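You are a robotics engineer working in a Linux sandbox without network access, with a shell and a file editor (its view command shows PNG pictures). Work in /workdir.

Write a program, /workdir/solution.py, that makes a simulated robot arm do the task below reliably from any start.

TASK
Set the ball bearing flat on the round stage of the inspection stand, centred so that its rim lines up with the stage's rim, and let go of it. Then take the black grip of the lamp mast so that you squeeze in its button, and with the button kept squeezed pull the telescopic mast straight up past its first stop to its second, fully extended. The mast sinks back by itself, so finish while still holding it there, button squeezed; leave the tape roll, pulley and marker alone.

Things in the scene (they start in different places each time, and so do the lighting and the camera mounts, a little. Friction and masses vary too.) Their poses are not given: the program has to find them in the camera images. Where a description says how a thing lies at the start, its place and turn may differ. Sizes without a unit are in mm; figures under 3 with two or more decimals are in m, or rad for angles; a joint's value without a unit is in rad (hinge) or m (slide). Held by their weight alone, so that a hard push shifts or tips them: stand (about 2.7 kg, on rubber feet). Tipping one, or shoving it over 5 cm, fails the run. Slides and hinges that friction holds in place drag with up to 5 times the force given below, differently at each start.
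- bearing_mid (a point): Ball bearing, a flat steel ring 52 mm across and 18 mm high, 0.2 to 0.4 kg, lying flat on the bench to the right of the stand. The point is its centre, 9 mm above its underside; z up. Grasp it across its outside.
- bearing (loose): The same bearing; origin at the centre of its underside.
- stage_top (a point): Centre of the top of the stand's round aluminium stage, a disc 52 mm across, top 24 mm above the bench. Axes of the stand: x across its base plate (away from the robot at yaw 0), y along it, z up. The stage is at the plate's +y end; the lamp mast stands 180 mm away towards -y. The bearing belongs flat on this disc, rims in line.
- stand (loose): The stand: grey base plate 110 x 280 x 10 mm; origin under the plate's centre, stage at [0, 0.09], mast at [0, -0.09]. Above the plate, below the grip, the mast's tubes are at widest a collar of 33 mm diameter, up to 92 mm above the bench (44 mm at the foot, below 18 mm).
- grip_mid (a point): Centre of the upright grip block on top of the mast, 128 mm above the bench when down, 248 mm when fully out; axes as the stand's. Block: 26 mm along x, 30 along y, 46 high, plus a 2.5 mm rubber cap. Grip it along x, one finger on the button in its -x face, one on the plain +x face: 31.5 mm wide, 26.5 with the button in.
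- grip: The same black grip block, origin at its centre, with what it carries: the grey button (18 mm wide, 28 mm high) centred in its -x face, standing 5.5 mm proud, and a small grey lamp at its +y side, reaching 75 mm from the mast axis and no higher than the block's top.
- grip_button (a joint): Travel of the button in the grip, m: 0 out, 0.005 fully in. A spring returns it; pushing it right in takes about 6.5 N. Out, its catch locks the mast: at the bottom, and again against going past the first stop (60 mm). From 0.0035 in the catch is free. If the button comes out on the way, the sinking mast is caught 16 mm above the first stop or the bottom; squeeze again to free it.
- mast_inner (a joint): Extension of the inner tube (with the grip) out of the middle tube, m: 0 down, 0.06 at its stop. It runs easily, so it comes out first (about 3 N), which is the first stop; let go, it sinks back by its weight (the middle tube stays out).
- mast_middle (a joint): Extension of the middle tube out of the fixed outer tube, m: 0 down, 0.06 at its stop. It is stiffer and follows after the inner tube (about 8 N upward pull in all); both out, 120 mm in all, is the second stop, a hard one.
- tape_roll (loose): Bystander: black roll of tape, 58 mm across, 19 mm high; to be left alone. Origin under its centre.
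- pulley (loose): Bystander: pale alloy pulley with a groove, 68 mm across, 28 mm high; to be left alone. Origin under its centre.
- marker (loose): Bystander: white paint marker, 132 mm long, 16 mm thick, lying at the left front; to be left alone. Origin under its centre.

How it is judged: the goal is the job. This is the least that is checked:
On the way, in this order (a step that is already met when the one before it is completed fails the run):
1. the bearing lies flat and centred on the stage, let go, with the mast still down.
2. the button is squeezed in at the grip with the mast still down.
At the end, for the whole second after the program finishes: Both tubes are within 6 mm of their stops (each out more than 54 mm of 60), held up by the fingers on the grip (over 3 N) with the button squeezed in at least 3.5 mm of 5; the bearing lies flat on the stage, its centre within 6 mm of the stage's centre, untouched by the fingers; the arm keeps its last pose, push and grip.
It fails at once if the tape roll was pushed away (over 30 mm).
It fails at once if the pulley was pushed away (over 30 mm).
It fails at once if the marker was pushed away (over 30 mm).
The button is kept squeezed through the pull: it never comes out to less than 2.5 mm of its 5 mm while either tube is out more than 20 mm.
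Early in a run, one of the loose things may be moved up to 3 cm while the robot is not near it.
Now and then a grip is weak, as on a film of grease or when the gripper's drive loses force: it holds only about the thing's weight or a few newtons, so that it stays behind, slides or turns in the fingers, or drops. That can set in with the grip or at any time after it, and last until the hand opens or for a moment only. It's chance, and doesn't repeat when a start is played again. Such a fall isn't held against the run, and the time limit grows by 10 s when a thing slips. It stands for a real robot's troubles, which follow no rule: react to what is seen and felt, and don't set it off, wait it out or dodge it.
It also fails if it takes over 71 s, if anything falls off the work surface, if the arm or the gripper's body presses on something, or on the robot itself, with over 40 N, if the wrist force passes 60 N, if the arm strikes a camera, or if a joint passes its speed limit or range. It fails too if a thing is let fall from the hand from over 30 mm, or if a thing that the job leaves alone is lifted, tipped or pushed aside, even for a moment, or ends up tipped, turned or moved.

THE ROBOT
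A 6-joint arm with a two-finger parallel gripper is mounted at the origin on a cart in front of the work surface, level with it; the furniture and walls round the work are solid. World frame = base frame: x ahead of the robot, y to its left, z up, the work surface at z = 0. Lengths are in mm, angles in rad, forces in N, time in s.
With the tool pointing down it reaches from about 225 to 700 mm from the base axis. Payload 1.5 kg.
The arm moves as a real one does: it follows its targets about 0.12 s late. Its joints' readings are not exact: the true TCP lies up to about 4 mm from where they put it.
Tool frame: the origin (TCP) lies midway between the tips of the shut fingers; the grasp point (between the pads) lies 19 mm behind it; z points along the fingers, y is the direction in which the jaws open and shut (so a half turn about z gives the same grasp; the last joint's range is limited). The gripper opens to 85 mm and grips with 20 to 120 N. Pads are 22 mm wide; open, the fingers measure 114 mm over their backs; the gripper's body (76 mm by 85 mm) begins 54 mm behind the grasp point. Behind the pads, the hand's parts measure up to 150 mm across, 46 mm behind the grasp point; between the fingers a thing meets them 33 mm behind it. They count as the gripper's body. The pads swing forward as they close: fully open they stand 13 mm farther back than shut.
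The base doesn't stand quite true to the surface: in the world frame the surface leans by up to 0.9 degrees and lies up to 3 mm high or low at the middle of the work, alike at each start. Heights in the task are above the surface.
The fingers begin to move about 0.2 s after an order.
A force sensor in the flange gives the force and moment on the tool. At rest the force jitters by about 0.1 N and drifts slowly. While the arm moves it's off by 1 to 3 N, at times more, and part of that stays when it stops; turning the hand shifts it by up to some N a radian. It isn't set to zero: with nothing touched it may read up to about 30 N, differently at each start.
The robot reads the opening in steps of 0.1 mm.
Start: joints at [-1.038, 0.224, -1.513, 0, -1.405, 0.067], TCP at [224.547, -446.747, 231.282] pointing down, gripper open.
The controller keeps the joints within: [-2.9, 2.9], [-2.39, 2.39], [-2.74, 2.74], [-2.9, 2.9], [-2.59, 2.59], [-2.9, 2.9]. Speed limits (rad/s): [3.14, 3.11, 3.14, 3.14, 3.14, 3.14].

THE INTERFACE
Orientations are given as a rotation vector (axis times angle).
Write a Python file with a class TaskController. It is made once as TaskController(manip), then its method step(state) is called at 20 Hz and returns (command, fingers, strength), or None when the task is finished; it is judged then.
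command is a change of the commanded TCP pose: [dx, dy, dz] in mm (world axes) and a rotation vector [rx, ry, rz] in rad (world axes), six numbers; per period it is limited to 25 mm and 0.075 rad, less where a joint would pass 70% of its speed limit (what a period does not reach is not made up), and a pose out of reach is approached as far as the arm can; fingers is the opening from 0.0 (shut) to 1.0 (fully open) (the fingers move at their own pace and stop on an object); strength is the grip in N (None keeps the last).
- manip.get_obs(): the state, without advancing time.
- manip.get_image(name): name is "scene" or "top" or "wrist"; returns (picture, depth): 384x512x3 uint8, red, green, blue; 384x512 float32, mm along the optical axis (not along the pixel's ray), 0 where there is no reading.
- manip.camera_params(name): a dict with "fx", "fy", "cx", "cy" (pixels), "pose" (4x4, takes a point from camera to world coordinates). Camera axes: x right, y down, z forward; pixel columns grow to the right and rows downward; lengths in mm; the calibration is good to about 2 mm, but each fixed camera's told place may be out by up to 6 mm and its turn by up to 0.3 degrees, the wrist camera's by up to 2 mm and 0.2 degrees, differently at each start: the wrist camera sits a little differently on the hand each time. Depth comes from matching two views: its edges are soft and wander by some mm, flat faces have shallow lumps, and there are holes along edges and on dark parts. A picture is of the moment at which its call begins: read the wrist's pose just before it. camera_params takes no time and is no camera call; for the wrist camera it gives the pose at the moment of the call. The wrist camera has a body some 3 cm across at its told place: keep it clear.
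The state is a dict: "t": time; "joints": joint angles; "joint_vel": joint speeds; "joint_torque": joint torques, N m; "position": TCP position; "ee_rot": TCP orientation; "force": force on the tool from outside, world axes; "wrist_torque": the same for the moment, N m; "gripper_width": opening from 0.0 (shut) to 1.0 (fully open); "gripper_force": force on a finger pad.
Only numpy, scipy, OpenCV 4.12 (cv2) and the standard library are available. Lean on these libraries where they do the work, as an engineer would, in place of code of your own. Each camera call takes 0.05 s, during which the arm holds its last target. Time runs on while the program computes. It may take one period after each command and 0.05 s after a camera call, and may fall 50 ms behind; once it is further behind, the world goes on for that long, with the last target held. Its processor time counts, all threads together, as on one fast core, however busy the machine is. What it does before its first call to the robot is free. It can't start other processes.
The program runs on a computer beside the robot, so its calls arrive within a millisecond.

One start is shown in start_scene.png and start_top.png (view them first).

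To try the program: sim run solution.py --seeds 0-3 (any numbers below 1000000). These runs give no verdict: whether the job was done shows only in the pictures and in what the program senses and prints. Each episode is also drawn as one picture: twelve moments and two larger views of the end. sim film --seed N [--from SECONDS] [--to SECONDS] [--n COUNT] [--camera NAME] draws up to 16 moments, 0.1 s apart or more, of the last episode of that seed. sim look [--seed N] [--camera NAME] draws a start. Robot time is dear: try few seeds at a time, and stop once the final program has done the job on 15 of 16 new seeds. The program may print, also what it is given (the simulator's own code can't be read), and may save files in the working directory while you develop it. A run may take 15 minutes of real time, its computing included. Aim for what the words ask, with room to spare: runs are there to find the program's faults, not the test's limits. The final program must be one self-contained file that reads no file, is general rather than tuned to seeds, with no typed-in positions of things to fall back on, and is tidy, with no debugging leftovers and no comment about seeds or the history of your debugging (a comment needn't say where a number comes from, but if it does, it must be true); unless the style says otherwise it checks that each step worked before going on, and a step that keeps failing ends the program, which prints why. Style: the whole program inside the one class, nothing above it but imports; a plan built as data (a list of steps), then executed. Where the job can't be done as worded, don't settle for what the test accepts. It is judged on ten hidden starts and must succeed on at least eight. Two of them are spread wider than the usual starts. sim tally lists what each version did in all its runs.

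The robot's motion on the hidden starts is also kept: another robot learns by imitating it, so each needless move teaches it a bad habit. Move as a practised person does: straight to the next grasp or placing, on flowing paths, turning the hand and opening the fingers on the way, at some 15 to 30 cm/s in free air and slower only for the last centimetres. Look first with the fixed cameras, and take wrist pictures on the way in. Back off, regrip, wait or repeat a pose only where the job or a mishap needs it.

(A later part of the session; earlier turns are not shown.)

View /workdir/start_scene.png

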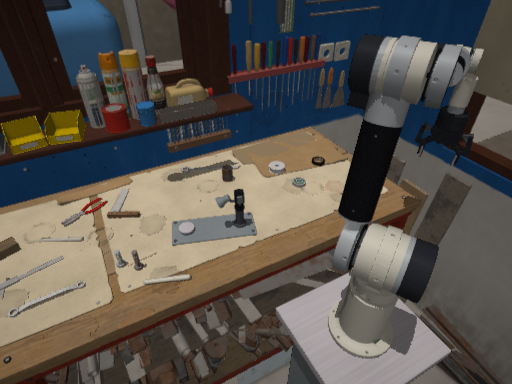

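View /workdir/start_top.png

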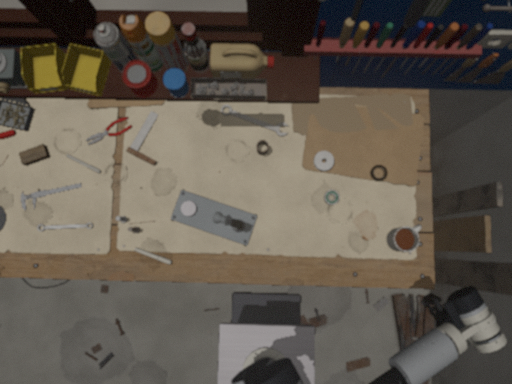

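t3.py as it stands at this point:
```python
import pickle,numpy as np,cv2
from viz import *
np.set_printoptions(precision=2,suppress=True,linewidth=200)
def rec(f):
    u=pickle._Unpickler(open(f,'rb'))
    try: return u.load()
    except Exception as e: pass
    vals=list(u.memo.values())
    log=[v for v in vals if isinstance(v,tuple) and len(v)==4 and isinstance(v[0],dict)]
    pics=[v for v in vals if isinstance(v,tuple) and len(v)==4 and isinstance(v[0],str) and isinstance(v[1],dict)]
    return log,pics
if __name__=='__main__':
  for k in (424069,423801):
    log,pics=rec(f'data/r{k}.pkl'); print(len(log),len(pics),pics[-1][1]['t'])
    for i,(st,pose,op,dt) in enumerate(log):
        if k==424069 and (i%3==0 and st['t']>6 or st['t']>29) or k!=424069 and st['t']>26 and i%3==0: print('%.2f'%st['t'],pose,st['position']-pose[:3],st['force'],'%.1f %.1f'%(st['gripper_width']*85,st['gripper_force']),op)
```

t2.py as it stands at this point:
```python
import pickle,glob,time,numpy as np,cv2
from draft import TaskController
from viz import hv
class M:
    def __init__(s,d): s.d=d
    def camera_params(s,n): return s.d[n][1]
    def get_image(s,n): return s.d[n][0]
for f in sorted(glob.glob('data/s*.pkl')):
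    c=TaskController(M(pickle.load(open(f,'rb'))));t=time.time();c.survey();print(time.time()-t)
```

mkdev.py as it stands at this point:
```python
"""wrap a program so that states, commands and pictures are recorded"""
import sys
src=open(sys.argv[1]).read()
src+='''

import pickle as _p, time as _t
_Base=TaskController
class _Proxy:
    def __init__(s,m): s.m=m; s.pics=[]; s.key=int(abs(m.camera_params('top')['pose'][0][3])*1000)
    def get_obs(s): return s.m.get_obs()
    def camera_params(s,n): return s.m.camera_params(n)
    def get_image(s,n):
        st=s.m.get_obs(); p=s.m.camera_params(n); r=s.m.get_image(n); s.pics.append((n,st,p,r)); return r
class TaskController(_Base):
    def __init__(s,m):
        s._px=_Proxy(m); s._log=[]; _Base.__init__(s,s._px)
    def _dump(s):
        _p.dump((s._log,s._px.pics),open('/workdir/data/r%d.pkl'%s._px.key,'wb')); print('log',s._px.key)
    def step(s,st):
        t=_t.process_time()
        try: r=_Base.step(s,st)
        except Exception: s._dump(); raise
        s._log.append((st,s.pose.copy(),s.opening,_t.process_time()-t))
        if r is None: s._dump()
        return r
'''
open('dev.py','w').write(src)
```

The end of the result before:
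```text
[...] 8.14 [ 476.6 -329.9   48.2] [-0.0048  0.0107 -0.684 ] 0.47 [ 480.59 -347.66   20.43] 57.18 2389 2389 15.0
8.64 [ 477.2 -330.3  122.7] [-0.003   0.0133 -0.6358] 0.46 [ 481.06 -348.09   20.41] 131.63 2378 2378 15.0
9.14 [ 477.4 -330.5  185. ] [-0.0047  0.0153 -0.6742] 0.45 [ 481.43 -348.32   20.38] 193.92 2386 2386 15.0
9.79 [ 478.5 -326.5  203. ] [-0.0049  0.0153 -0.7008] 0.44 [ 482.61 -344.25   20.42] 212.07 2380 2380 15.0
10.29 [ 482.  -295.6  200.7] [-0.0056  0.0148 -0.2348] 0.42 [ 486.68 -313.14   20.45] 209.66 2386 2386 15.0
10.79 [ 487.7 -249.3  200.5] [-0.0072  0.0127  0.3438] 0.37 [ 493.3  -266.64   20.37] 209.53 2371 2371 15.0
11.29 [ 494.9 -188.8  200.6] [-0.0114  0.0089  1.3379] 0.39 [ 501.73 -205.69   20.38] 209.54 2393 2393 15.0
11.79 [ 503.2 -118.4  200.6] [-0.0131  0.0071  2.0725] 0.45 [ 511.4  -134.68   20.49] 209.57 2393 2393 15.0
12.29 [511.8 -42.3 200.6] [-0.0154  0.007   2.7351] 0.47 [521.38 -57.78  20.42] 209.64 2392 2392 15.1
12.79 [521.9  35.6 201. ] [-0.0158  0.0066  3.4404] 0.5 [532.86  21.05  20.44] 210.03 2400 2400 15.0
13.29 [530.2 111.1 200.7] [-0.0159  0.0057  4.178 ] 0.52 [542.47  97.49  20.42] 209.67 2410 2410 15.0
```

```bash
cd /workdir; cat > solution.py <<'E'
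import cv2
import numpy as np
from scipy.interpolate import BSpline
from scipy.optimize import least_squares
from scipy.spatial import cKDTree
from scipy.spatial.transform import Rotation
from scipy.special import expit


class TaskController:
    """Sets the bearing on the stand's stage, then squeezes the mast's grip and pulls it fully out.

    Lengths are in mm. A pose is [x, y, z, yaw, slope_x, slope_y]: the TCP, the heading of the tool's
    x axis (the camera's side), and the slopes of the plane that the tool stands square to.
    Each step of the plan is a generator that yields once per period and returns None, or why it failed.
    """

    # The things.
    BEARING_RADIUS, BEARING_HEIGHT, SEAL_RADIUS = 26.0, 18.0, 20.2
    PLATE_HALF, PLATE_HEIGHT = np.array([55.0, 140.0]), 10.0
    STAGE_Y, STAGE_RADIUS, STAGE_HEIGHT = 90.0, 26.0, 24.0
    MAST_Y, GRIP_TOP, STROKE = -90.0, 153.5, 120.0
    BUTTON_IN_WIDTH = (24.0, 27.6)

    # The robot.
    PERIOD, FULL_OPENING, REACH, WRIST_RANGE = 0.05, 85.0, (200.0, 735.0), 2.6
    MAX_SHIFT, MAX_TURN = 18.0, 0.06

    # How the job is done.
    SPEED, ACCELERATION, TURN_RATE, PULL_SPEED = 270.0, 700.0, 1.0, 70.0
    BEARING_OPENING, BEARING_FORCE, BEARING_DEPTH = 72.0, 40.0, 16.0
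    GRIP_OPENING, GRIP_FORCE, GRIP_DEPTH = 58.0, 50.0, 42.5
    CLEARANCE, BUMP_FORCE, CENTRED, MAX_SLIP = 40.0, 25.0, 3.5, 5.0
    MAX_FAILURES = 5

    # The grid on which the fixed cameras' points are gathered.
    CELL, GRID_ORIGIN, GRID_SHAPE = 4.0, np.array([140.0, -640.0]), (176, 320)

    def __init__(self, manip):
        cv2.setNumThreads(1)
        self.manip = manip
        self.plan = [
            {"name": "find the stand", "ready": lambda: True, "do": self.find_stand},
            {"name": "find the bearing", "ready": lambda: self.stand is not None, "do": self.find_bearing},
            {"name": "pick up the bearing", "ready": lambda: self.bearing is not None, "do": self.pick_bearing},
            {"name": "set it on the stage", "ready": lambda: self.held is not None, "do": self.place_bearing},
            {"name": "squeeze the grip", "ready": self.bearing_on_stage, "do": self.squeeze_grip},
            {"name": "pull the mast out", "ready": lambda: self.squeezing, "do": self.pull_mast},
        ]
        self.state = self.pose = self.sent = self.free_force = self.overview = None
        self.opening, self.strength = self.FULL_OPENING, self.BEARING_FORCE
        self.bench = None       # z = bench @ [x, y, 1], by the fixed cameras
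        self.lean = None        # the bench's slopes as the hand sees them
        self.clutter = None     # [x, y, z] of the tops of the other things
        self.stand = None       # [x, y, yaw]
        self.stage_z = None
        self.grip = None        # centre of the top of the grip
        self.grip_down = None   # its height with the mast down
        self.bearing = None     # (centre of the top face, normal), when it lies somewhere
        self.held = None        # the same in the tool frame, when it is in the hand
        self.touched = self.squeezing = False
        self.camera_offset = 0.0  # correction to the wrist camera's place along the jaws' axis
        self.pixels = np.indices((384, 512), dtype=np.float32)
        self.program = self.execute()

    # ------------------------------------------------------------------ running the plan

    def step(self, state):
        self.state = state
        if self.pose is None:
            self.sent = self.measured()
            heading = self.sent[1].as_matrix()[:, 0]
            self.pose = np.r_[self.sent[0], np.arctan2(heading[1], heading[0]), 0.0, 0.0]
            self.free_force = self.force()
        try:
            next(self.program)
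        except StopIteration:
            return None
        shift = self.capped(self.pose[:3] - self.sent[0], self.MAX_SHIFT)
        turn = self.capped((self.rotation(self.pose) * self.sent[1].inv()).as_rotvec(), self.MAX_TURN)
        self.sent = (self.sent[0] + shift, Rotation.from_rotvec(turn) * self.sent[1])
        return np.r_[shift, turn], self.opening / self.FULL_OPENING, self.strength

    def execute(self):
        """Always does the furthest step that is ready, so a mishap leads back as far as it must."""
        failures = {step["name"]: 0 for step in self.plan}
        while True:
            step = next(step for step in reversed(self.plan) if step["ready"]())
            problem = yield from step["do"]()
            if problem:
                failures[step["name"]] += 1
                print(f"{self.state['t']:.1f} s: could not {step['name']}: {problem}")
                if failures[step["name"]] >= self.MAX_FAILURES:
                    print(f"Giving up: '{step['name']}' keeps failing.")
                    return
                yield
            elif step is self.plan[-1]:
                return

    # ------------------------------------------------------------------ the steps

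    def find_stand(self):
        self.overview = top = self.fixed_view("top")
        self.bench = top["plane"].copy()
        self.lean = self.bench[:2].copy()
        guess = self.search_stand(top)
        if guess is None:
            yield from self.wait(0.3)
            return "the top camera shows nothing of its shape"
        self.stand = guess
        self.stage_z = self.bench_z(self.stand_point(self.STAGE_Y)) + self.STAGE_HEIGHT
        self.track_stand(top)
        self.clutter = self.find_clutter(top)

    def find_bearing(self):
        if self.touched:
            self.opening = self.BEARING_OPENING
            yield from self.wait(0.25)
            self.bearing = self.see_bearing(self.wrist_view())
            self.overview = None
        if self.bearing is None:
            self.bearing = (self.search_bearing(self.overview or self.fixed_view("top"))
                            or self.search_bearing(self.fixed_view("scene")))
        self.overview = None
        if self.bearing is None:
            yield from self.step_aside()
            return "no camera shows it"

    def pick_bearing(self):
        if self.bearing[1][2] < np.cos(0.7):
            self.bearing = None
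            yield from self.wait(0.5)
            return "it is not lying on its face"
        self.strength = self.BEARING_FORCE
        yield from self.open_fingers(self.BEARING_OPENING, blocking=self.pose[2] < self.bearing[0][2] + 80)
        sightings = []

        def grasp_pose(yaw):
            top, normal = self.bearing
            raised = max(0.0, 0.6 * self.BEARING_RADIUS * np.hypot(*normal[:2]) - 1.0)
            return np.r_[top[:2], top[2] - self.BEARING_DEPTH + raised, yaw, self.lean]

        def look():
            view = self.wrist_view()
            seen = self.see_bearing(view, near=self.bearing[0])
            if seen:
                self.bearing = seen
                sightings.append(seen)

        obstacles = self.obstacles()
        yaw = self.choose_yaw(grasp_pose, (self.pose[3] + self.grip_yaw()) / 2, obstacles)
        path = self.route(grasp_pose(yaw), obstacles)
        problem = yield from self.travel(path, lambda: grasp_pose(yaw), look, look_within=260.0)
        if not problem and not sightings:
            look()
            problem = None if sightings else "it is not where it was seen"
        self.touched = True
        if not problem:
            problem = yield from self.close_fingers(42.0, 55.0)
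        if not problem:
            problem = self.track_held(self.wrist_view(), calibrate=True)
        self.bearing = None
        return problem

    def place_bearing(self):
        overshoot = 3.0
        forces = []

        def place_pose(yaw):
            pose = np.r_[self.stand_point(self.STAGE_Y), self.stage_z - overshoot, yaw, self.lean]
            top, normal = self.held
            lowest = self.BEARING_HEIGHT / 2 * abs(normal[2]) + self.BEARING_RADIUS * np.hypot(*normal[:2])
            pose[:3] += [0, 0, lowest] - self.rotation(pose).apply(top - normal * self.BEARING_HEIGHT / 2)
            return pose

        def look():
            view = self.wrist_view()
            self.track_stand(view)
            return self.track_held(view)

        def feel(remaining):
            if self.width() < 40.0:
                self.held = None
                return "it slipped from the fingers"
            forces.append(self.force()[2])
            if remaining < overshoot + 5.0 and len(forces) > 8 and forces[-1] > np.median(forces[-9:-2]) + 3.5:
                return True

        obstacles = self.obstacles()
        yaw = self.choose_yaw(place_pose, self.grip_yaw(), obstacles)
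        path = self.route(place_pose(yaw), obstacles)
        problem = yield from self.travel(path, lambda: place_pose(yaw), look, feel, creep=overshoot + 1.5)
        if problem:
            return problem
        position, rotation = self.measured()
        self.pose[2] = max(self.pose[2], position[2] - 1.0)
        self.bearing = (position + rotation.apply(self.held[0]), np.array([0.0, 0.0, 1.0]))
        self.held = None
        yield from self.open_fingers(self.BEARING_OPENING)

    def squeeze_grip(self):
        self.strength = self.GRIP_FORCE
        yaw = self.grip_yaw()
        doubts = []

        def grasp_pose():
            pose = np.r_[self.grip, yaw, self.lean]
            pose[:3] += self.rotation(pose).apply([0.0, 0.0, self.GRIP_DEPTH])
            return pose

        def look():
            view = self.wrist_view()
            self.track_stand(view)
            self.track_grip(view)
            if self.pose[2] > self.bearing[0][2] + 40:
                self.opening = self.GRIP_OPENING
            seen = self.see_bearing(view, near=self.bearing[0])
            if seen and not self.bearing_on_stage(seen):
                doubts.append(seen)
                if len(doubts) > 1:
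                    self.bearing = seen
                    return "the bearing is not flat and centred on the stage"
            elif seen:
                self.bearing = seen
                doubts.clear()

        if self.grip is None:
            self.grip = np.r_[self.stand_point(self.MAST_Y), self.stage_z - self.STAGE_HEIGHT + self.GRIP_TOP]
        else:
            self.track_grip(self.wrist_view())
        path = self.route(grasp_pose(), self.obstacles())
        problem = yield from self.travel(path, grasp_pose, look)
        if problem:
            return problem
        problem = yield from self.close_fingers(*self.BUTTON_IN_WIDTH)
        if problem:
            yield from self.open_fingers(self.GRIP_OPENING)
            return problem
        self.squeezing = True

    def pull_mast(self):
        problem = yield from self.draw_out()
        if problem:
            # The button may come out only with the mast down.
            yield from self.lower_mast()
            self.squeezing = False
            yield from self.open_fingers(self.GRIP_OPENING)
        return problem

    def draw_out(self):
        """Pulls along the mast to the hard stop, watching how the grip sits in the fingers."""
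        view = self.wrist_view()
        seat = first_seat = self.see_seat(view)
        if seat is None:
            return "the grip is not between the fingers"
        if self.grip_down is None:
            self.grip_down = self.measured()[0][2] + seat
        plate = self.see_plate_step(view)
        speed, lift, drags, stalled, clock = 20.0, 0.0, [], 0.0, self.state["t"]
        while True:
            out = self.measured()[0][2] + seat - self.grip_down
            ordered = self.pose[2] + seat - self.grip_down
            pull = self.free_force[2] - self.force()[2]
            if out < self.STROKE - 4:
                drags.append(pull)
            elif out > self.STROKE + 1.3 + lift or (drags and pull > np.median(drags[-5:]) + 3.5):
                break
            if out < self.STROKE - 4 or not drags:
                view = self.wrist_view()
                seat = self.see_seat(view)
                lift = max(0.0, np.nan_to_num(self.see_plate_step(view) - plate) - 2.0)
            problem = self.check_squeeze(seat, first_seat)
            if problem:
                return problem
            if lift > 6.0 or pull > 40.0 or stalled > 1.5:
                return f"it sticks {out:.0f} mm out, at a pull of {pull:.0f} N"
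            elapsed, clock = self.state["t"] - clock, self.state["t"]
            speed = min(speed + 300 * elapsed, self.PULL_SPEED, 10.0 + 5.0 * max(0.0, self.STROKE - 2 - ordered))
            if ordered < self.STROKE + 5 + lift:
                self.slide(speed * elapsed)
            else:
                stalled += elapsed
            yield
        self.slide(-1.0)
        yield from self.wait(0.15)
        seat = self.see_seat(self.wrist_view())
        problem = self.check_squeeze(seat, first_seat)
        if problem:
            return problem
        out = self.measured()[0][2] + seat - self.grip_down
        if out < self.STROKE - 3:
            return f"it stopped {out:.0f} mm out"
        print(f"{self.state['t']:.1f} s: holding the mast {out:.1f} mm out")

    def lower_mast(self):
        self.slide(self.measured()[0][2] - self.pose[2] - 3.0)
        deadline = self.state["t"] + 5.0
        while self.state["t"] < deadline and self.grip_down is not None:
            yield
            seat = self.see_seat(self.wrist_view())
            if seat is None or self.force()[2] - self.free_force[2] > 30.0:
                break
            ordered = self.pose[2] + seat - self.grip_down
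            if ordered > 1.5:
                self.slide(-min(9.0, ordered - 1.0))
            elif self.measured()[0][2] + seat - self.grip_down < 8.0:
                return
        self.slide(self.measured()[0][2] - self.pose[2])

    # ------------------------------------------------------------------ checks

    def bearing_on_stage(self, bearing=None):
        bearing = bearing or self.bearing
        if bearing is None:
            return False
        top, normal = bearing
        return (np.linalg.norm(top[:2] - self.stand_point(self.STAGE_Y)) < self.CENTRED
                and abs(top[2] - self.stage_z - self.BEARING_HEIGHT) < 5.0 and normal[2] > np.cos(0.12))

    def check_squeeze(self, seat, first_seat):
        if seat is None or self.width() < self.BUTTON_IN_WIDTH[0]:
            return "the grip slid out of the fingers"
        if first_seat - seat > self.MAX_SLIP:
            return f"the grip slid {first_seat - seat:.0f} mm in the fingers"
        if self.width() > self.BUTTON_IN_WIDTH[1] or self.state["gripper_force"] < 0.3 * self.strength:
            return "the squeeze has gone weak"

    # ------------------------------------------------------------------ moving

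    def travel(self, path, goal, look=None, feel=None, look_within=np.inf, creep=0.0):
        """Follows a path, bending its end towards goal(), which look() keeps up to date on the way.

        look() and feel(remaining) return a reason to break off; feel returns True for 'arrived'.
        """
        arc = self.arc_length(path)
        length = max(arc[-1], 1e-3)
        turning = np.abs(np.diff(path[:, 3])) / np.maximum(np.diff(arc), 1e-3)
        top_speed = min(self.SPEED, self.TURN_RATE / max(turning.max(), 1e-6))
        end_speed = 12.0 if creep else 25.0
        done, speed, bend = 0.0, 40.0, np.zeros(6)
        clock, next_look = self.state["t"] - self.PERIOD, self.state["t"] + 0.2
        while True:
            remaining = length - done
            problem = feel and feel(remaining)
            if problem is True:
                return None
            if not problem and done > 40.0 and np.linalg.norm(self.force() - self.free_force) > self.BUMP_FORCE:
                self.pose[:3] = self.measured()[0]
                problem = "the hand bumped into something"
            if not problem and look and 10.0 + creep < remaining < look_within and self.state["t"] >= next_look:
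                problem = look()
                next_look = self.state["t"] + (0.09 if remaining < 120.0 else 0.19)
            if problem:
                return problem
            elapsed, clock = min(self.state["t"] - clock, 0.15), self.state["t"]
            change = goal() - path[-1] - bend
            off_course = np.linalg.norm(change[:3])
            if remaining <= 0.0 and off_course < 0.5:
                return (yield from self.arrive(feel))
            bend += change * min(1.0, 8.0 * elapsed, 130.0 * elapsed / max(off_course, 1e-3))
            room = max(0.0, remaining - creep - (2.0 * off_course if off_course > 3.0 else 0.0))
            speed = min(speed + self.ACCELERATION * elapsed, top_speed, end_speed + 4.5 * room,
                        end_speed + np.sqrt(self.ACCELERATION * room))
            done = min(length, done + speed * elapsed)
            self.pose = np.array([np.interp(done, arc, column) for column in path.T])
            self.pose += bend * self.smoothstep(done / (0.6 * length))
            yield

    def arrive(self, feel):
        """Lets the arm catch up, and makes up any motion that the controller has cut."""
        for period in range(1, 31):
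            if feel and feel(0.0) is True:
                return None
            position, rotation = self.measured()
            error = position - self.pose[:3]
            if np.hypot(*error[:2]) < 1.5 and abs(error[2]) < (1.5 if feel else 3.5):
                return None
            if np.linalg.norm(self.force() - self.free_force) > self.BUMP_FORCE:
                self.pose[:3] = position
                return "the hand bumped into something"
            if period % 10 == 0:
                self.sent = (position, rotation)
            yield
        return "the arm does not get there"

    def slide(self, distance):
        """Moves along the mast, and gives way to sideways force so as not to lever the stand."""
        sideways = (self.force() - self.free_force)[:2]
        self.pose[:2] += self.capped(0.06 * (sideways - self.capped(sideways, 2.0)), 0.3)
        self.pose[:3] += distance * np.r_[-self.bench[:2], 1.0]

    def step_aside(self):
        """Rises and swings to the right, out of the fixed cameras' way."""
        goal = self.pose.copy()
        bearing = max(np.arctan2(goal[1], goal[0]) - 0.45, -1.1)
        goal[:4] = 450.0 * np.cos(bearing), 450.0 * np.sin(bearing), 220.0, self.grip_yaw()
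        yield from self.travel(self.route(goal, self.obstacles(), from_above=False), lambda: goal)

    def open_fingers(self, opening, blocking=True):
        self.opening = opening
        deadline = self.state["t"] + 1.5
        while blocking and self.width() < opening - 14.0 and self.state["t"] < deadline:
            yield

    def close_fingers(self, least, most):
        start, widths = self.state["t"], [self.width()]
        self.opening = 0.0
        while self.state["t"] < start + 2.0:
            if self.state["t"] < start + 0.22:
                self.free_force = self.force()
            yield
            widths.append(self.width())
            if widths[-1] < widths[0] - 3.0 and widths[-2] - widths[-1] < 0.5:
                if widths[-1] < most or self.state["t"] > start + 1.0:
                    break
        if not least < self.width() < most:
            return f"the fingers stopped at {self.width():.1f} mm"
        if self.state["gripper_force"] < 0.3 * self.strength:
            return "the grip is weak"

    def wait(self, seconds):
        until = self.state["t"] + seconds - 1e-3
        while self.state["t"] < until:
            yield

    # ------------------------------------------------------------------ planning paths

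    def route(self, goal, obstacles, from_above=True):
        """The shortest of a family of smooth arches to the goal that keeps the hand clear."""
        start = self.pose
        across = goal[:2] - start[:2]
        distance = np.linalg.norm(across)
        if distance < 6.0 and abs(goal[3] - start[3]) < 0.15:
            return np.linspace(start, goal, 10)
        lowest = goal[2] + (min(30.0 + 0.3 * distance, 130.0) if from_above else 0.0)
        arches = [self.arch(start, goal, height, roundness)
                  for height in np.arange(lowest, max(lowest + 50.0, 240.0), 15.0) for roundness in (0.0, 0.15, 0.35)]

        def cost(path):
            length = self.arc_length(path)[-1]
            return length * (1.0 + 0.01 * np.mean(self.crowding(path[::4], obstacles) ** 2))

        return min(arches, key=cost)

    def arch(self, start, goal, height, roundness):
        inset = roundness * (goal[:2] - start[:2])
        over = np.r_[goal[:2] - inset, height]
        if height > start[2]:
            rise = [np.r_[start[:2], start[2] + 0.6 * (height - start[2])], np.r_[start[:2] + inset, height]]
        else:
            rise = np.linspace(start[:3], over, 4)[1:3]
        corners = [start[:3], *rise, over, np.r_[goal[:2], goal[2] + 0.6 * (height - goal[2])], goal[:3]]
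        points = BSpline([0, 0, 0, 0, 1, 2, 3, 3, 3, 3], corners, 3)(np.linspace(0, 3, 81))
        arc = self.arc_length(points)
        even = np.linspace(0.0, 1.0, 81)
        points = np.column_stack([np.interp(even * arc[-1], arc, column) for column in points.T])
        return np.c_[points, start[3:] + np.outer(self.smoothstep((even - 0.08) / 0.72), goal[3:] - start[3:])]

    def choose_yaw(self, pose_at, preferred, obstacles):
        """The heading nearest the preferred one at which the hand has room to come down."""
        def cost(yaw):
            poses = pose_at(yaw) + np.outer([0.0, 30.0, 60.0], np.eye(6)[2])
            beyond_range = abs(np.arctan2(poses[0, 1], poses[0, 0]) - yaw) > self.WRIST_RANGE
            return 1e6 * beyond_range + 150.0 * abs(yaw - preferred) + self.crowding(poses, obstacles).max() ** 2

        return min(preferred + np.radians(np.arange(-90, 91, 7.5)), key=cost)

    def grip_yaw(self):
        """The heading that puts the jaws along the stand's x axis, within the wrist's range."""
        mast = self.stand_point(self.MAST_Y)
        outward = np.arctan2(mast[1], mast[0])
        yaws = self.stand[2] + np.pi * np.arange(-2.5, 3.0)
        return min(yaws[np.abs(yaws - outward) < self.WRIST_RANGE], key=lambda yaw: abs(yaw - self.pose[3]))

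    def crowding(self, poses, obstacles):
        """For each pose, by how much the hand, taken as a set of balls, comes nearer than CLEARANCE."""
        half = (2 * self.BEARING_RADIUS if self.held else self.opening) / 2
        balls = [(66, 9, 142, 20), (0, 0, 78, 26), (0, 0, 112, 43), (0, 0, 160, 43)]
        for side in (-1, 1):
            balls += [(0, side * (half + 5), 14, 11), (0, side * (half + 7), 36, 13), (0, side * (half + 18), 62, 18)]
            if self.held:
                balls.append((side * 17, 0, 8, 11))
        x, y, up, radius = np.array(balls, float).T
        cos, sin = np.cos(poses[:, 3:4]), np.sin(poses[:, 3:4])
        centres = poses[:, None, :3] + np.stack([cos * x + sin * y, sin * x - cos * y, up + 0 * cos], -1)
        gaps = obstacles.query(centres, distance_upper_bound=self.CLEARANCE + radius.max())[0] - radius
        return np.maximum(0.0, self.CLEARANCE - gaps.min(1))

    def obstacles(self):
        """A search tree of the clutter and of the stand's plate, mast and lamp, all but the bearing."""
        tops = self.clutter
        if self.bearing:
            tops = tops[np.linalg.norm(tops[:, :2] - self.bearing[0][:2], axis=1) > self.BEARING_RADIUS + 12]
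        parts = [(x, y, self.PLATE_HEIGHT) for x in np.linspace(-55, 55, 9) for y in np.linspace(-140, 140, 21)]
        parts += [(x, self.MAST_Y + y, self.GRIP_TOP) for x in (-16, 0, 14) for y in (-15, 0, 15)]
        parts += [(x, self.MAST_Y + y, self.GRIP_TOP - 6) for x in (-16, 0, 16) for y in (30, 45, 60, 75)]
        parts = np.array(parts)
        places = self.stand[:2] + parts[:, :2] @ self.stand_axes(self.stand).T
        tops = np.vstack([tops, np.c_[places, parts[:, 2] + self.stage_z - self.STAGE_HEIGHT]])
        columns = np.vstack([tops - [0.0, 0.0, drop] for drop in np.arange(0.0, 180.0, 14.0)])
        return cKDTree(columns[columns[:, 2] > self.bench_z(columns[:, :2]) + 3.0])

    # ------------------------------------------------------------------ the fixed cameras

    def cloud(self, name):
        """A picture's points in the world, and how green each is: the bearing's seal is green."""
        camera = self.manip.camera_params(name)
        colour, depth = self.manip.get_image(name)
        self.state = self.manip.get_obs()
        valid = depth > 0
        rows, columns = self.pixels[0][valid], self.pixels[1][valid]
        depth = depth[valid]
        points = np.stack([(columns - camera["cx"]) / camera["fx"] * depth,
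                           (rows - camera["cy"]) / camera["fy"] * depth, depth], 1).astype(np.float32)
        pose = np.asarray(camera["pose"], np.float32)
        red, green, blue = cv2.split(cv2.GaussianBlur(colour.astype(np.float32), (3, 3), 0.6))
        greenness = (green - red - 2.0) / (green + red + 1.0) * (green > 0.95 * blue)
        return points @ pose[:3, :3].T + pose[:3, 3], greenness[valid]

    def fixed_view(self, name):
        points, greenness = self.cloud(name)
        cells = np.floor((points[:, :2] - self.GRID_ORIGIN) / self.CELL).astype(int)
        keep = ((cells >= 0) & (cells < self.GRID_SHAPE)).all(1) & (points[:, 2] > -40) & (points[:, 2] < 185)
        points, greenness, cells = points[keep], greenness[keep], np.ravel_multi_index(cells[keep].T, self.GRID_SHAPE)
        plane = self.fit_plane(points, np.zeros(3), (12.0, 8.0, 5.0, 4.0))
        heights = points[:, 2] - points[:, :2] @ plane[:2] - plane[2]

        def gathered(values):
            sums = np.bincount(cells, values, np.prod(self.GRID_SHAPE)).reshape(self.GRID_SHAPE)
            return cv2.GaussianBlur(sums.astype(np.float32), (0, 0), 0.7)

        weight = gathered(None) + 1e-3
        return {"points": points, "plane": plane, "heights": heights, "cells": cells,
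                "height_map": gathered(np.clip(heights, -5, 40)) / weight,
                "green_map": gathered(np.clip(greenness, 0, 0.25)) / weight}

    def search_stand(self, view):
        """Slides and turns the stand's relief over the height map."""
        height_map = cv2.resize(view["height_map"], None, fx=0.5, fy=0.5, interpolation=cv2.INTER_AREA)
        offsets = np.moveaxis(np.mgrid[-21:22, -21:22], 0, -1) * 2 * self.CELL
        best, found = 0.55, None
        for yaw in np.radians(np.arange(-180, 180, 6)):
            local = offsets @ self.stand_axes([0, 0, yaw])
            relief = self.stand_relief(local, self.PLATE_HEIGHT, 2.0)
            relief[(np.abs(local[..., 0]) < 15) & (np.abs(local[..., 1] - self.MAST_Y - 30) < 45)] = 40.0
            score = self.match(height_map, relief, (np.abs(local) < self.PLATE_HALF + 20).all(-1))
            if score.max() > best:
                cell = np.array(np.unravel_index(score.argmax(), score.shape))
                best, found = score.max(), np.r_[self.GRID_ORIGIN + (cell + 0.5) * 2 * self.CELL, yaw]
        return found

    def search_bearing(self, view):
        """The ring of the bearing's size with a green seal, within reach."""
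        radius = np.hypot(*np.mgrid[-9:10, -9:10]) * self.CELL
        seal, surround = (radius > 13) & (radius < 22), (radius > self.BEARING_RADIUS) & (radius < 36)
        ring = self.BEARING_HEIGHT * ((radius > 10) & (radius < self.BEARING_RADIUS))
        green = cv2.filter2D(view["green_map"], -1, seal / seal.sum() - surround / surround.sum())
        places = self.GRID_ORIGIN + (np.moveaxis(np.indices(self.GRID_SHAPE), 0, -1) + 0.5) * self.CELL
        reach = np.linalg.norm(places, axis=-1)
        score = self.match(view["height_map"], ring, radius < 36) + 4.0 * green
        score[(green < 0.02) | (reach < self.REACH[0]) | (reach > self.REACH[1])] = 0.0
        if score.max() < 0.6:
            return None
        place = places[np.unravel_index(score.argmax(), score.shape)]
        near = np.linalg.norm(view["points"][:, :2] - place, axis=1) < self.SEAL_RADIUS
        height = max(self.BEARING_HEIGHT, np.median(view["heights"][near]))
        return np.r_[place, self.bench_z(place) + height], np.array([0.0, 0.0, 1.0])

    def find_clutter(self, view):
        """The top of each grid cell in which something other than the stand rises from the bench."""
        tops = np.zeros(np.prod(self.GRID_SHAPE))
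        np.maximum.at(tops, view["cells"], view["heights"])
        cells = np.flatnonzero((view["height_map"].ravel() > 8.0) & (tops > 8.0))
        places = self.GRID_ORIGIN + (np.column_stack(np.unravel_index(cells, self.GRID_SHAPE)) + 0.5) * self.CELL
        other = (np.abs(self.to_stand(places, self.stand)) > self.PLATE_HALF + 8).any(1)
        return np.c_[places, tops[cells] + self.bench_z(places)][other]

    # ------------------------------------------------------------------ the wrist camera

    def wrist_view(self):
        self.state = self.manip.get_obs()
        position, rotation = self.measured()
        axes = rotation.as_matrix().astype(np.float32)
        points, greenness = self.cloud("wrist")
        points += np.float32(self.camera_offset) * axes[:, 1]
        in_tool = (points - position.astype(np.float32)) @ axes
        near_hand = (in_tool[:, 2] < 8.0) & (np.abs(in_tool[:, 0]) < 45.0) & (np.abs(in_tool[:, 1]) < 90.0)
        sample = points[::7][~near_hand[::7]]
        sample = sample[(np.abs(self.to_stand(sample[:, :2], self.stand)) > self.PLATE_HALF + 10).any(1)]
        plane = self.fit_plane(sample, np.r_[self.lean, self.bench_z(position[:2]) - self.lean @ position[:2]],
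                               (8.0, 4.0, 2.5, 1.5, 1.5))
        if position[2] > 90.0 and not self.squeezing and np.linalg.norm(plane[:2] - self.bench[:2]) < 0.03:
            self.lean += 0.4 * (plane[:2] - self.lean)
        return {"points": points, "in_tool": in_tool, "near_hand": near_hand, "green": greenness > 0.17,
                "plane": plane, "position": position, "axes": axes}

    def see_bearing(self, view, near=None, within=65.0):
        """Fits a circle to the outside of the green seal; gives the top face's centre and normal."""
        seal = view["points"][view["green"]].astype(float)
        if near is None:
            seal = seal[(np.hypot(*seal[:, :2].T) < self.REACH[1]) & (np.abs(seal[:, 2] - 25.0) < 45.0)]
        else:
            seal = seal[np.linalg.norm(seal - near, axis=1) < within]
        if len(seal) < 60:
            return None
        seal = seal[np.linalg.norm(seal - np.median(seal, 0), axis=1) < 34.0]
        for tolerance in (4.0, 1.5, None):
            if len(seal) < 60:
                return None
            middle = seal.mean(0)
            axes = np.linalg.svd(seal - middle, full_matrices=False)[2]
            if tolerance:
                seal = seal[np.abs((seal - middle) @ axes[2]) < tolerance]
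        outline = cv2.convexHull(((seal - middle) @ axes[:2].T).astype(np.float32))[:, 0]
        fit = least_squares(lambda c: np.linalg.norm(outline - c, axis=1) - self.SEAL_RADIUS, np.zeros(2),
                            loss="soft_l1", f_scale=0.4, diff_step=None)
        rim = outline[np.abs(fit.fun) < 1.5] - fit.x
        angles = np.sort(np.arctan2(rim[:, 1], rim[:, 0]))
        if len(rim) < 10 or np.diff(np.r_[angles, angles[0] + 2 * np.pi]).max() > 2.2:
            return None
        normal = axes[2] * np.sign(axes[2, 2])
        return middle + fit.x @ axes[:2] + 1.0 * normal, normal

    def track_held(self, view, calibrate=False):
        seen = self.see_bearing(view, near=view["position"] + [0.0, 0.0, 12.0], within=48.0)
        if seen is None and self.held and self.width() > 42.0:
            return None
        if seen is None:
            self.held = None
            return "it is not in the hand"
        top, normal = (seen[0] - view["position"]) @ view["axes"], seen[1] @ view["axes"]
        if calibrate and abs(top[1]) < 4.0:
            # The jaws centre the bearing, so what is left along their axis is the camera's error.
            self.camera_offset -= top[1]
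            top[1] = 0.0
        self.held = top, normal

    def track_stand(self, view):
        """Fits the relief of plate and stage to the points, from near and from afar in case it was moved."""
        points = view["points"][::2][~view["near_hand"][::2]] if "near_hand" in view else view["points"]
        points = points[(np.abs(self.to_stand(points[:, :2], self.stand)) < self.PLATE_HALF + 45).all(1)]
        heights = points[:, 2] - points[:, :2] @ view["plane"][:2] - view["plane"][2]
        low = (heights > -8.0) & (heights < 28.0)
        points, heights = points[low].astype(float), heights[low]
        if np.count_nonzero(heights > 5.0) < 800:
            return
        spread = slice(None, None, 1 + len(points) // 1500)

        def misfit(p, chosen, softness):
            return self.stand_relief(self.to_stand(points[chosen, :2], p), p[3], softness) - heights[chosen]

        def refine(p, softness):
            local = self.to_stand(points[:, :2], p)
            near_edge = np.minimum(*np.abs(self.stand_edges(local))) < 5.0 * softness
            chosen = np.flatnonzero(near_edge & (np.hypot(local[:, 0], local[:, 1] - self.MAST_Y) > 26.0))
            chosen = chosen[::1 + len(chosen) // 1200]
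            stay = np.array([0.5, 0.5, 70.0, 2.0]) / softness
            return least_squares(lambda q: np.r_[misfit(q, chosen, softness), stay * (q - p)], p, loss="soft_l1",
                                 f_scale=2.0, x_scale=[1, 1, 0.01, 1], max_nfev=5, xtol=1e-5).x

        def wrong(p):
            return np.mean(np.abs(misfit(p, spread, 0.7)) > 6.0)

        previous = np.r_[self.stand, self.PLATE_HEIGHT - 2.0]
        fit = refine(refine(previous, 2.0), 0.8)
        if wrong(fit) > 0.04:
            fit = min(fit, refine(refine(refine(previous, 8.0), 2.5), 0.8), key=wrong)
        if wrong(fit) > 0.12:
            return
        self.stand = fit[:3]
        on_stage = np.linalg.norm(points[:, :2] - self.stand_point(self.STAGE_Y), axis=1) < self.STAGE_RADIUS - 4
        if self.held and np.count_nonzero(on_stage) > 100:
            self.stage_z = np.median(points[on_stage, 2])

    def track_grip(self, view):
        """Finds the top of the grip block, at whatever height, near the mast's axis."""
        in_tool = view["in_tool"]
        clear = ~view["near_hand"] | ((np.abs(in_tool[:, 1]) < self.width() / 2 - 4.0) & (in_tool[:, 2] > -47.0))
        points = view["points"][clear & (view["points"][:, 2] > self.stage_z + 105.0)]
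        local = self.to_stand(points[:, :2], self.stand) - [0.0, self.MAST_Y]
        cap = np.hypot(*local.T) < 8.0
        if np.count_nonzero(cap) < 25:
            return
        top = np.median(points[cap, 2])
        face = (np.abs(local) < 22.0).all(1) & (np.abs(points[:, 2] - top + 2.0) < 4.0)
        if np.count_nonzero(face) < 100:
            return
        low, high = np.percentile(local[face], [2, 98], axis=0)
        if np.abs(high - low - [25.0, 29.0]).max() < 4.0:
            self.grip = np.r_[self.stand_point(self.MAST_Y) + self.stand_axes(self.stand) @ (low + high) / 2, top]

    def see_seat(self, view):
        """How far behind the TCP the top of the grip sits between the fingers."""
        x, y, z = view["in_tool"].T
        cap = (np.abs(x) < 7.0) & (np.abs(y) < 7.0) & (z > -56.0) & (z < 0.0)
        return -float(np.median(z[cap])) if np.count_nonzero(cap) > 40 else None

    def see_plate_step(self, view):
        """The height of the plate's mast end over the bench; it grows if the stand lifts."""
        points = view["points"][::3]
        x, y = self.to_stand(points[:, :2], self.stand).T
        end = points[(np.abs(x) < 45.0) & (np.abs(y + 126.0) < 9.0) & (points[:, 2] < 50.0)]
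        return np.median(end[:, 2] - end[:, :2] @ view["plane"][:2]) - view["plane"][2] if len(end) > 20 else np.nan

    # ------------------------------------------------------------------ geometry

    def measured(self):
        return np.array(self.state["position"], float), Rotation.from_rotvec(np.array(self.state["ee_rot"], float))

    def force(self):
        return np.array(self.state["force"], float)

    def width(self):
        return self.state["gripper_width"] * self.FULL_OPENING

    def bench_z(self, places):
        return places @ self.bench[:2] + self.bench[2]

    def stand_point(self, y):
        return self.stand[:2] + y * self.stand_axes(self.stand)[:, 1]

    def to_stand(self, places, stand):
        return (places - stand[:2]) @ self.stand_axes(stand)

    def stand_edges(self, local):
        """Signed distances, positive inside, to the plate's edge and to the stage's rim."""
        x, y = local[..., 0], local[..., 1]
        return (np.minimum(self.PLATE_HALF[0] - np.abs(x), self.PLATE_HALF[1] - np.abs(y)),
                self.STAGE_RADIUS - np.hypot(x, y - self.STAGE_Y))

    def stand_relief(self, local, plate_height, softness):
        plate, stage = self.stand_edges(local)
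        return plate_height * expit(plate / softness) + (self.STAGE_HEIGHT - self.PLATE_HEIGHT) * expit(stage / softness)

    @staticmethod
    def stand_axes(stand):
        cos, sin = np.cos(stand[2]), np.sin(stand[2])
        return np.array([[cos, -sin], [sin, cos]])

    @staticmethod
    def rotation(pose):
        return Rotation.from_rotvec([pose[5], -pose[4], 0.0]) * Rotation.from_euler("xz", [np.pi, pose[3]])

    @staticmethod
    def fit_plane(points, plane, tolerances):
        """Refines z = plane @ [x, y, 1] on the points within ever tighter tolerances of it."""
        points = points[np.abs(points[:, 2] - points[:, :2] @ plane[:2] - plane[2]) < 25.0]
        points = points[::1 + len(points) // 4000].astype(float)
        terms = np.c_[points[:, :2], np.ones(len(points))]
        if len(points) > 200:
            plane = plane + [0.0, 0.0, np.median(points[:, 2] - terms @ plane)]
        for tolerance in tolerances:
            near = np.abs(terms @ plane - points[:, 2]) < tolerance
            if np.count_nonzero(near) > 200:
                plane = np.linalg.lstsq(terms[near], points[near, 2], rcond=None)[0]
        return plane

    @staticmethod
    def match(image, template, zone):
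        """Normalised correlation within a zone of the template; flat ground scores nothing."""
        def correlate(values, kernel):
            return cv2.filter2D(values, -1, kernel.astype(np.float32), borderType=cv2.BORDER_CONSTANT)

        kernel = (template - template[zone].mean()) * zone
        energy = np.sum(kernel ** 2)
        spread = correlate(image * image, zone) - correlate(image, zone) ** 2 / zone.sum()
        return correlate(image, kernel) / np.sqrt(energy * np.maximum(spread, 0.15 * energy))

    @staticmethod
    def arc_length(path):
        return np.r_[0.0, np.cumsum(np.linalg.norm(np.diff(path[:, :3], axis=0), axis=1))]

    @staticmethod
    def smoothstep(share):
        share = np.clip(share, 0.0, 1.0)
        return share * share * (3.0 - 2.0 * share)

    @staticmethod
    def capped(vector, limit):
        return vector * min(1.0, limit / max(np.linalg.norm(vector), 1e-9))
E
sed -i 's/, diff_step=None//' solution.py
cat > t7.py <<'E'
import pickle,glob,time,numpy as np,cv2
from solution import TaskController
from t3 import rec
np.set_printoptions(precision=2,suppress=True,linewidth=220)
class M:
    def __init__(s,d): s.d=d
    def camera_params(s,n): return s.d[n][1]
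    def get_image(s,n): return s.d[n][0]
    def get_obs(s): return s.d['st']
def run(g):
    try:
        while 1: next(g)
    except StopIteration as e: return e.value
for f in sorted(glob.glob('data/s*.pkl')):
    m=M(pickle.load(open(f,'rb')));c=TaskController(m);t=time.process_time();r=c.step(m.d['st'])
    print(f,round(time.process_time()-t,3),c.stand,c.bearing[0],len(c.clutter),c.search_bearing(c.fixed_view('scene')))
    key=f.split('_')[1]
    if glob.glob('data/r'+key):
        log,pics=rec('data/r'+key)
        for n,st,p,r in pics[1::2]:
            m.d['st']=st;m.d['wrist']=(r,p);t=time.process_time();v=c.wrist_view();t1=time.process_time();c.track_stand(v);t2=time.process_time();b=c.see_bearing(v,near=c.bearing[0]) or c.see_bearing(v,near=st['position']);t3=time.process_time();c.grip=None;c.track_grip(v)
            print('  %.2f ms %.0f %.0f %.0f'%(st['t'],(t1-t)*1e3,(t2-t1)*1e3,(t3-t2)*1e3),st['position'].round(0),'stage',c.stand_point(90),'%.3f'%c.stand[2],'mast',c.stand_point(-90),c.grip,b and b[0],b and b[1])
            if 7<st['t']<7.7 and b:
                d=v['points']-b[0];h=d@b[1];rr=np.linalg.norm(d-np.outer(h,b[1]),axis=1)
                print([(a,round(float(np.median(h[(abs(rr-a)<1)&(abs(h)<6)])),1)) for a in (12,17,19,23,24)])
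E
OMP_NUM_THREADS=1 OPENBLAS_NUM_THREADS=1 python3 t7.py
```

```text
data/s0_425557.pkl 0.23 [575.19   1.35   0.07] [ 442.   -218.     24.95] 1355 (array([ 446.  , -214.  ,   24.96]), array([0., 0., 1.]))
data/s1_410357.pkl 0.221 [473.31 140.42  -0.32] [ 458.   -146.     22.15] 1350 (array([ 458. , -142. ,   22.2]), array([0., 0., 1.]))
data/s2_424069.pkl 0.223 [618.13  78.92  -0.39] [ 494.   -110.     23.38] 1278 (array([ 490.  , -114.  ,   23.35]), array([0., 0., 1.]))
  0.59 ms 12 3 0 [ 225. -446.  231.] stage [652.69 162.02] -0.394 mast [583.57  -4.18] None None None
  1.09 ms 10 3 1 [ 240. -427.  227.] stage [652.69 162.02] -0.394 mast [583.57  -4.18] None None None
  1.59 ms 9 3 4 [ 272. -388.  217.] stage [652.69 162.02] -0.394 mast [583.57  -4.18] None None None
  2.09 ms 9 3 4 [ 314. -335.  205.] stage [652.69 162.02] -0.394 mast [583.57  -4.18] None None None
  2.59 ms 9 3 1 [ 362. -276.  192.] stage [652.69 162.02] -0.394 mast [583.57  -4.18] None None None
  3.09 ms 10 8 3 [ 407. -216.  178.] stage [647.31 162.91] -0.407 mast [576.13  -2.42] None None None
  3.59 ms 9 9 2 [ 448. -164.  164.] stage [645.28 162.85] -0.393 mast [576.28  -3.4 ] None [ 488.22 -108.58   17.16] [ 0.02 -0.02  1.  ]
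  4.09 ms 9 9 2 [ 480. -128.  155.] stage [643.92 163.  ] -0.384 mast [576.46  -3.88] None [497.54 -95.89  17.18] [ 0.02 -0.01  1.  ]
  4.84 ms 9 9 2 [ 494. -110.  151.] stage [644.24 162.54] -0.387 mast [576.36  -4.17] None [497.72 -96.18  17.29] [ 0.02 -0.01  1.  ]
  5.14 ms 9 9 2 [ 495. -110.  150.] stage [644.61 162.37] -0.389 mast [576.4  -4.2] None [497.54 -96.04  17.17] [ 0.01 -0.01  1.  ]
  5.64 ms 9 10 2 [ 496. -108.  127.] stage [644.25 162.67] -0.387 mast [576.3   -4.01] None [497.58 -96.2   17.16] [ 0.02 -0.01  1.  ]
  6.14 ms 11 9 2 [ 496. -105.   85.] stage [644.47 162.63] -0.387 mast [576.48  -4.04] None [497.72 -96.01  17.08] [ 0.01 -0.01  1.  ]
  6.64 ms 9 10 2 [ 497. -101.   41.] stage [644.71 162.82] -0.388 mast [576.59  -3.79] None [497.99 -96.18  17.07] [ 0.02 -0.01  1.  ]
  7.14 ms 9 9 2 [498. -98.  11.] stage [644.43 163.09] -0.388 mast [576.31  -3.53] None [498.08 -96.07  17.03] [ 0.02 -0.01  1.  ]
[(12, 0.9), (17, -1.0), (19, -1.0), (23, 1.0), (24, 1.0)]
  8.54 ms 10 11 3 [498. -98.   6.] stage [646.27 162.62] -0.397 mast [576.73  -3.4 ] None [496.81 -96.48  17.03] [ 0.01 -0.01  1.  ]
  9.04 ms 9 9 2 [493. -97.  19.] stage [644.42 163.19] -0.388 mast [576.34  -3.44] None [491.71 -95.89  29.47] [ 0.03 -0.01  1.  ]
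  9.54 ms 9 9 3 [497. -98.  86.] stage [644.76 162.74] -0.389 mast [576.47  -3.8 ] None [495.1  -96.36  97.01] [ 0.02 -0.01  1.  ]
  10.04 ms 9 8 3 [497. -98. 158.] stage [644.85 162.39] -0.392 mast [576.06  -3.95] None [495.45 -96.44 169.11] [ 0.02 -0.01  1.  ]
  10.69 ms 9 9 3 [498. -96. 201.] stage [644.59 162.19] -0.392 mast [575.85  -4.17] None [496.78 -94.98 211.67] [ 0.02 -0.01  1.  ]
  11.19 ms 9 9 3 [515. -68. 201.] stage [644.36 162.04] -0.390 mast [575.99  -4.47] None [513.36 -66.41 211.84] [ 0.02 -0.01  1.  ]
  11.69 ms 9 10 3 [547. -13. 201.] stage [644.64 161.82] -0.391 mast [576.06  -4.6 ] None [545.16 -11.79 211.43] [ 0.02 -0.01  1.  ]
  12.19 ms 9 10 3 [585.  52. 201.] stage [644.52 161.57] -0.389 mast [576.2   -4.96] [578.47  -6.68 154.54] [583.15  53.41 211.43] [ 0.02 -0.01  1.  ]
  12.69 ms 9 10 3 [620. 113. 201.] stage [645.14 161.18] -0.391 mast [576.57  -5.25] [579.02  -5.75 154.86] [618.7  114.56 211.27] [ 0.02 -0.01  1.  ]
  13.19 ms 9 11 3 [644. 154. 200.] stage [645.06 160.89] -0.389 mast [576.72  -5.63] None [642.69 155.73 211.06] [ 0.02 -0.01  1.  ]
data/s3_423801.pkl 0.226 [586.13 226.59   0.36] [ 478.   -326.     11.62] 1361 (array([ 482.  , -334.  ,   11.51]), array([0., 0., 1.]))
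  0.74 ms 10 3 2 [ 225. -446.  231.] stage [554.76 310.95] 0.356 mast [617.5  142.23] None [ 478.61 -327.36   13.66] [ 0.02 -0.01  1.  ]
  1.24 ms 10 3 2 [ 256. -432.  223.] stage [554.76 310.95] 0.356 mast [617.5  142.23] None [ 478.17 -327.34   13.76] [ 0.02 -0.01  1.  ]
  1.74 ms 9 3 2 [ 312. -404.  203.] stage [554.76 310.95] 0.356 mast [617.5  142.23] None [ 477.77 -328.     13.66] [ 0.01 -0.02  1.  ]
  2.24 ms 9 3 2 [ 377. -371.  180.] stage [554.76 310.95] 0.356 mast [617.5  142.23] None [ 477.42 -328.48   13.82] [ 0.02 -0.02  1.  ]
  2.74 ms 9 3 3 [ 437. -343.  162.] stage [554.76 310.95] 0.356 mast [617.5  142.23] None [ 477.38 -328.83   14.05] [ 0.02 -0.01  1.  ]
  3.24 ms 9 3 2 [ 474. -328.  151.] stage [554.76 310.95] 0.356 mast [617.5  142.23] None [ 477.33 -328.77   14.23] [ 0.02 -0.02  1.  ]
  3.69 ms 9 3 2 [ 478. -326.  151.] stage [554.76 310.95] 0.356 mast [617.5  142.23] None [ 477.26 -329.03   14.23] [ 0.02 -0.02  1.  ]
  4.19 ms 9 3 2 [ 480. -328.  144.] stage [554.76 310.95] 0.356 mast [617.5  142.23] None [ 477.44 -329.42   14.32] [ 0.02 -0.01  1.  ]
  4.69 ms 9 3 2 [ 479. -327.  108.] stage [554.76 310.95] 0.356 mast [617.5  142.23] None [ 468.37 -347.79   14.2 ] [ 0.02 -0.02  1.  ]
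  5.19 ms 9 3 2 [ 479. -328.   64.] stage [554.76 310.95] 0.356 mast [617.5  142.23] None [ 468.94 -347.81   14.25] [ 0.02 -0.01  1.  ]
  5.69 ms 9 3 2 [ 478. -330.   23.] stage [554.76 310.95] 0.356 mast [617.5  142.23] None [ 469.26 -347.99   14.25] [ 0.02 -0.02  1.  ]
  6.34 ms 8 2 3 [ 478. -331.    3.] stage [554.76 310.95] 0.356 mast [617.5  142.23] None [ 469.39 -348.08   14.28] [ 0.02 -0.01  1.  ]
  7.64 ms 8 2 2 [ 478. -331.    3.] stage [554.76 310.95] 0.356 mast [617.5  142.23] None [ 482.07 -348.64   14.02] [ 0.02 -0.01  1.  ]
[(12, 1.0), (17, -1.0), (19, -1.0), (23, 1.0), (24, 1.0)]
  8.14 ms 9 3 3 [ 477. -330.   48.] stage [554.76 310.95] 0.356 mast [617.5  142.23] None [ 480.66 -347.87   58.28] [ 0.03 -0.07  1.  ]
  8.64 ms 9 2 3 [ 477. -330.  123.] stage [554.76 310.95] 0.356 mast [617.5  142.23] None [ 481.13 -348.29  132.74] [ 0.03 -0.07  1.  ]
  9.14 ms 9 3 3 [ 477. -330.  185.] stage [554.76 310.95] 0.356 mast [617.5  142.23] None [ 481.49 -348.48  195.04] [ 0.03 -0.07  1.  ]
  9.79 ms 9 3 3 [ 479. -327.  203.] stage [554.76 310.95] 0.356 mast [617.5  142.23] None [ 482.57 -344.43  213.12] [ 0.03 -0.07  1.  ]
  10.29 ms 9 2 3 [ 482. -296.  201.] stage [554.76 310.95] 0.356 mast [617.5  142.23] None [ 486.74 -313.4   210.74] [ 0.03 -0.07  1.  ]
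  10.79 ms 9 3 3 [ 488. -249.  201.] stage [554.76 310.95] 0.356 mast [617.5  142.23] None [ 493.35 -266.78  210.62] [ 0.03 -0.07  1.  ]
  11.29 ms 9 3 3 [ 495. -189.  201.] stage [554.76 310.95] 0.356 mast [617.5  142.23] None [ 501.72 -205.92  210.64] [ 0.04 -0.07  1.  ]
  11.79 ms 9 3 3 [ 503. -118.  201.] stage [554.76 310.95] 0.356 mast [617.5  142.23] None [ 511.46 -134.9   210.66] [ 0.05 -0.06  1.  ]
  12.29 ms 9 16 3 [512. -42. 201.] stage [556.05 302.81] 0.358 mast [619.12 134.23] None [521.51 -58.02 210.72] [ 0.05 -0.06  1.  ]
  12.79 ms 9 17 3 [522.  36. 201.] stage [555.04 302.  ] 0.359 mast [618.31 133.49] [620.16 129.79 153.53] [532.95  20.88 211.12] [ 0.05 -0.06  1.  ]
  13.29 ms 9 9 3 [530. 111. 201.] stage [556.18 302.  ] 0.354 mast [618.52 133.14] [619.98 130.11 153.75] [542.61  97.42 210.75] [ 0.06 -0.05  1.  ]
data/s4_400673.pkl 0.22 [467.85 179.64  -0.17] [ 378.   -190.     14.81] 1293 (array([ 386.  , -186.  ,   14.83]), array([0., 0., 1.]))
data/s5_425958.pkl 0.219 [552.95  15.79  -0.34] [ 490.   -282.     18.04] 1297 (array([ 498.  , -282.  ,   17.99]), array([0., 0., 1.]))
```

```bash
cd /workdir; python3 - <<'E'
s=open('solution.py').read()
s=s.replace("BEARING_RADIUS, BEARING_HEIGHT, SEAL_RADIUS = 26.0, 18.0, 20.2","BEARING_RADIUS, BEARING_HEIGHT, SEAL_RADIUS, SEAL_RECESS = 26.0, 18.0, 20.2, 2.0")
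s=s.replace("+ 1.0 * normal, normal","+ self.SEAL_RECESS * normal, normal")
s=s.replace("""        local = self.to_stand(points[:, :2], self.stand) - [0.0, self.MAST_Y]
        cap""","""        local = (points[:, :2] - self.mast_point(points[:, 2:])) @ self.stand_axes(self.stand)
        cap""")
s=s.replace("np.r_[self.stand_point(self.MAST_Y) + self.stand_axes","np.r_[self.mast_point(top) + self.stand_axes")
s=s.replace("""            self.grip = np.r_[self.stand_point(self.MAST_Y), self.stage_z - self.STAGE_HEIGHT + self.GRIP_TOP]
""","""            top = self.stage_z - self.STAGE_HEIGHT + self.GRIP_TOP
            self.grip = np.r_[self.mast_point(top), top]
""")
s=s.replace("""    def to_stand(""","""    def mast_point(self, z):
        return self.stand_point(self.MAST_Y) - self.lean * (z - self.stage_z)

    def to_stand(""")
open('solution.py','w').write(s)
s=open('mkdev.py').read()
s=s.replace("_p.dump((s._log,s._px.pics),open('/workdir/data/r%d.pkl'%s._px.key,'wb')); print('log',s._px.key)",
"""_p.dump(s._log,open('/workdir/data/L%d.pkl'%s._px.key,'wb')); print('log',s._px.key)
        for i in range(0,len(s._px.pics),40): _p.dump(s._px.pics[i:i+40],open('/workdir/data/P%d_%03d.pkl'%(s._px.key,i),'wb'))""")
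s=s.replace("_t.process_time()-t))","_t.process_time()-t,_copy.deepcopy({k:getattr(s,k) for k in ('stand','stage_z','grip','bearing','held','lean','camera_offset','free_force','squeezing','grip_down')})))").replace("time as _t","time as _t, copy as _copy")
open('mkdev.py','w').write(s)
E
cat > show.py <<'E'
import sys,pickle,numpy as np
np.set_printoptions(precision=1,suppress=True,linewidth=250)
log=pickle.load(open(f'data/L{sys.argv[1]}.pkl','rb'));n=int(sys.argv[2]);a,b=(float(x) for x in (sys.argv[3:5] or (0,99)))
for i,(st,pose,op,dt,e) in enumerate(log):
    if i%n==0 and a<=st['t']<=b:
        S=e['stand'];sg=S[:2]+90*np.array([-np.sin(S[2]),np.cos(S[2])])
        print('%.2f'%st['t'],pose[:3],'%.2f'%pose[3],'err',st['position']-pose[:3],'F',st['force']-e['free_force'],'w%.1f f%.0f o%d'%(st['gripper_width']*85,st['gripper_force'],op),'%dms'%(dt*1e3),'stg',sg,'%.1f'%e['stage_z'],'B',e['bearing'] and e['bearing'][0],'H',e['held'] and e['held'][0],'G',e['grip'],e['lean']*1e3)
E
rm data/r*.pkl; python3 mkdev.py solution.py; sim run dev.py --seeds 0-1
```

```text
seed 0: ran (12.72 s, 0.42 s of it while the program computed)
  peaks (forces smoothed over 0.04 s; joint_speed as a share of its limit): {'wrist_N': 22.05, 'joint_speed': 0.33}
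  printed:
    11.3 s: holding the mast 120.8 mm out
    log 424069
seed 1: ran (13.2 s, 0.35 s of it while the program computed)
  peaks (forces smoothed over 0.04 s; joint_speed as a share of its limit): {'wrist_N': 21.0, 'joint_speed': 0.29}
  printed:
    11.8 s: holding the mast 120.3 mm out
    log 423801
seed 0 drawn, picture: /workdir/pics/film_10_0.png
seed 1 drawn, picture: /workdir/pics/film_10_1.png
2 run
```

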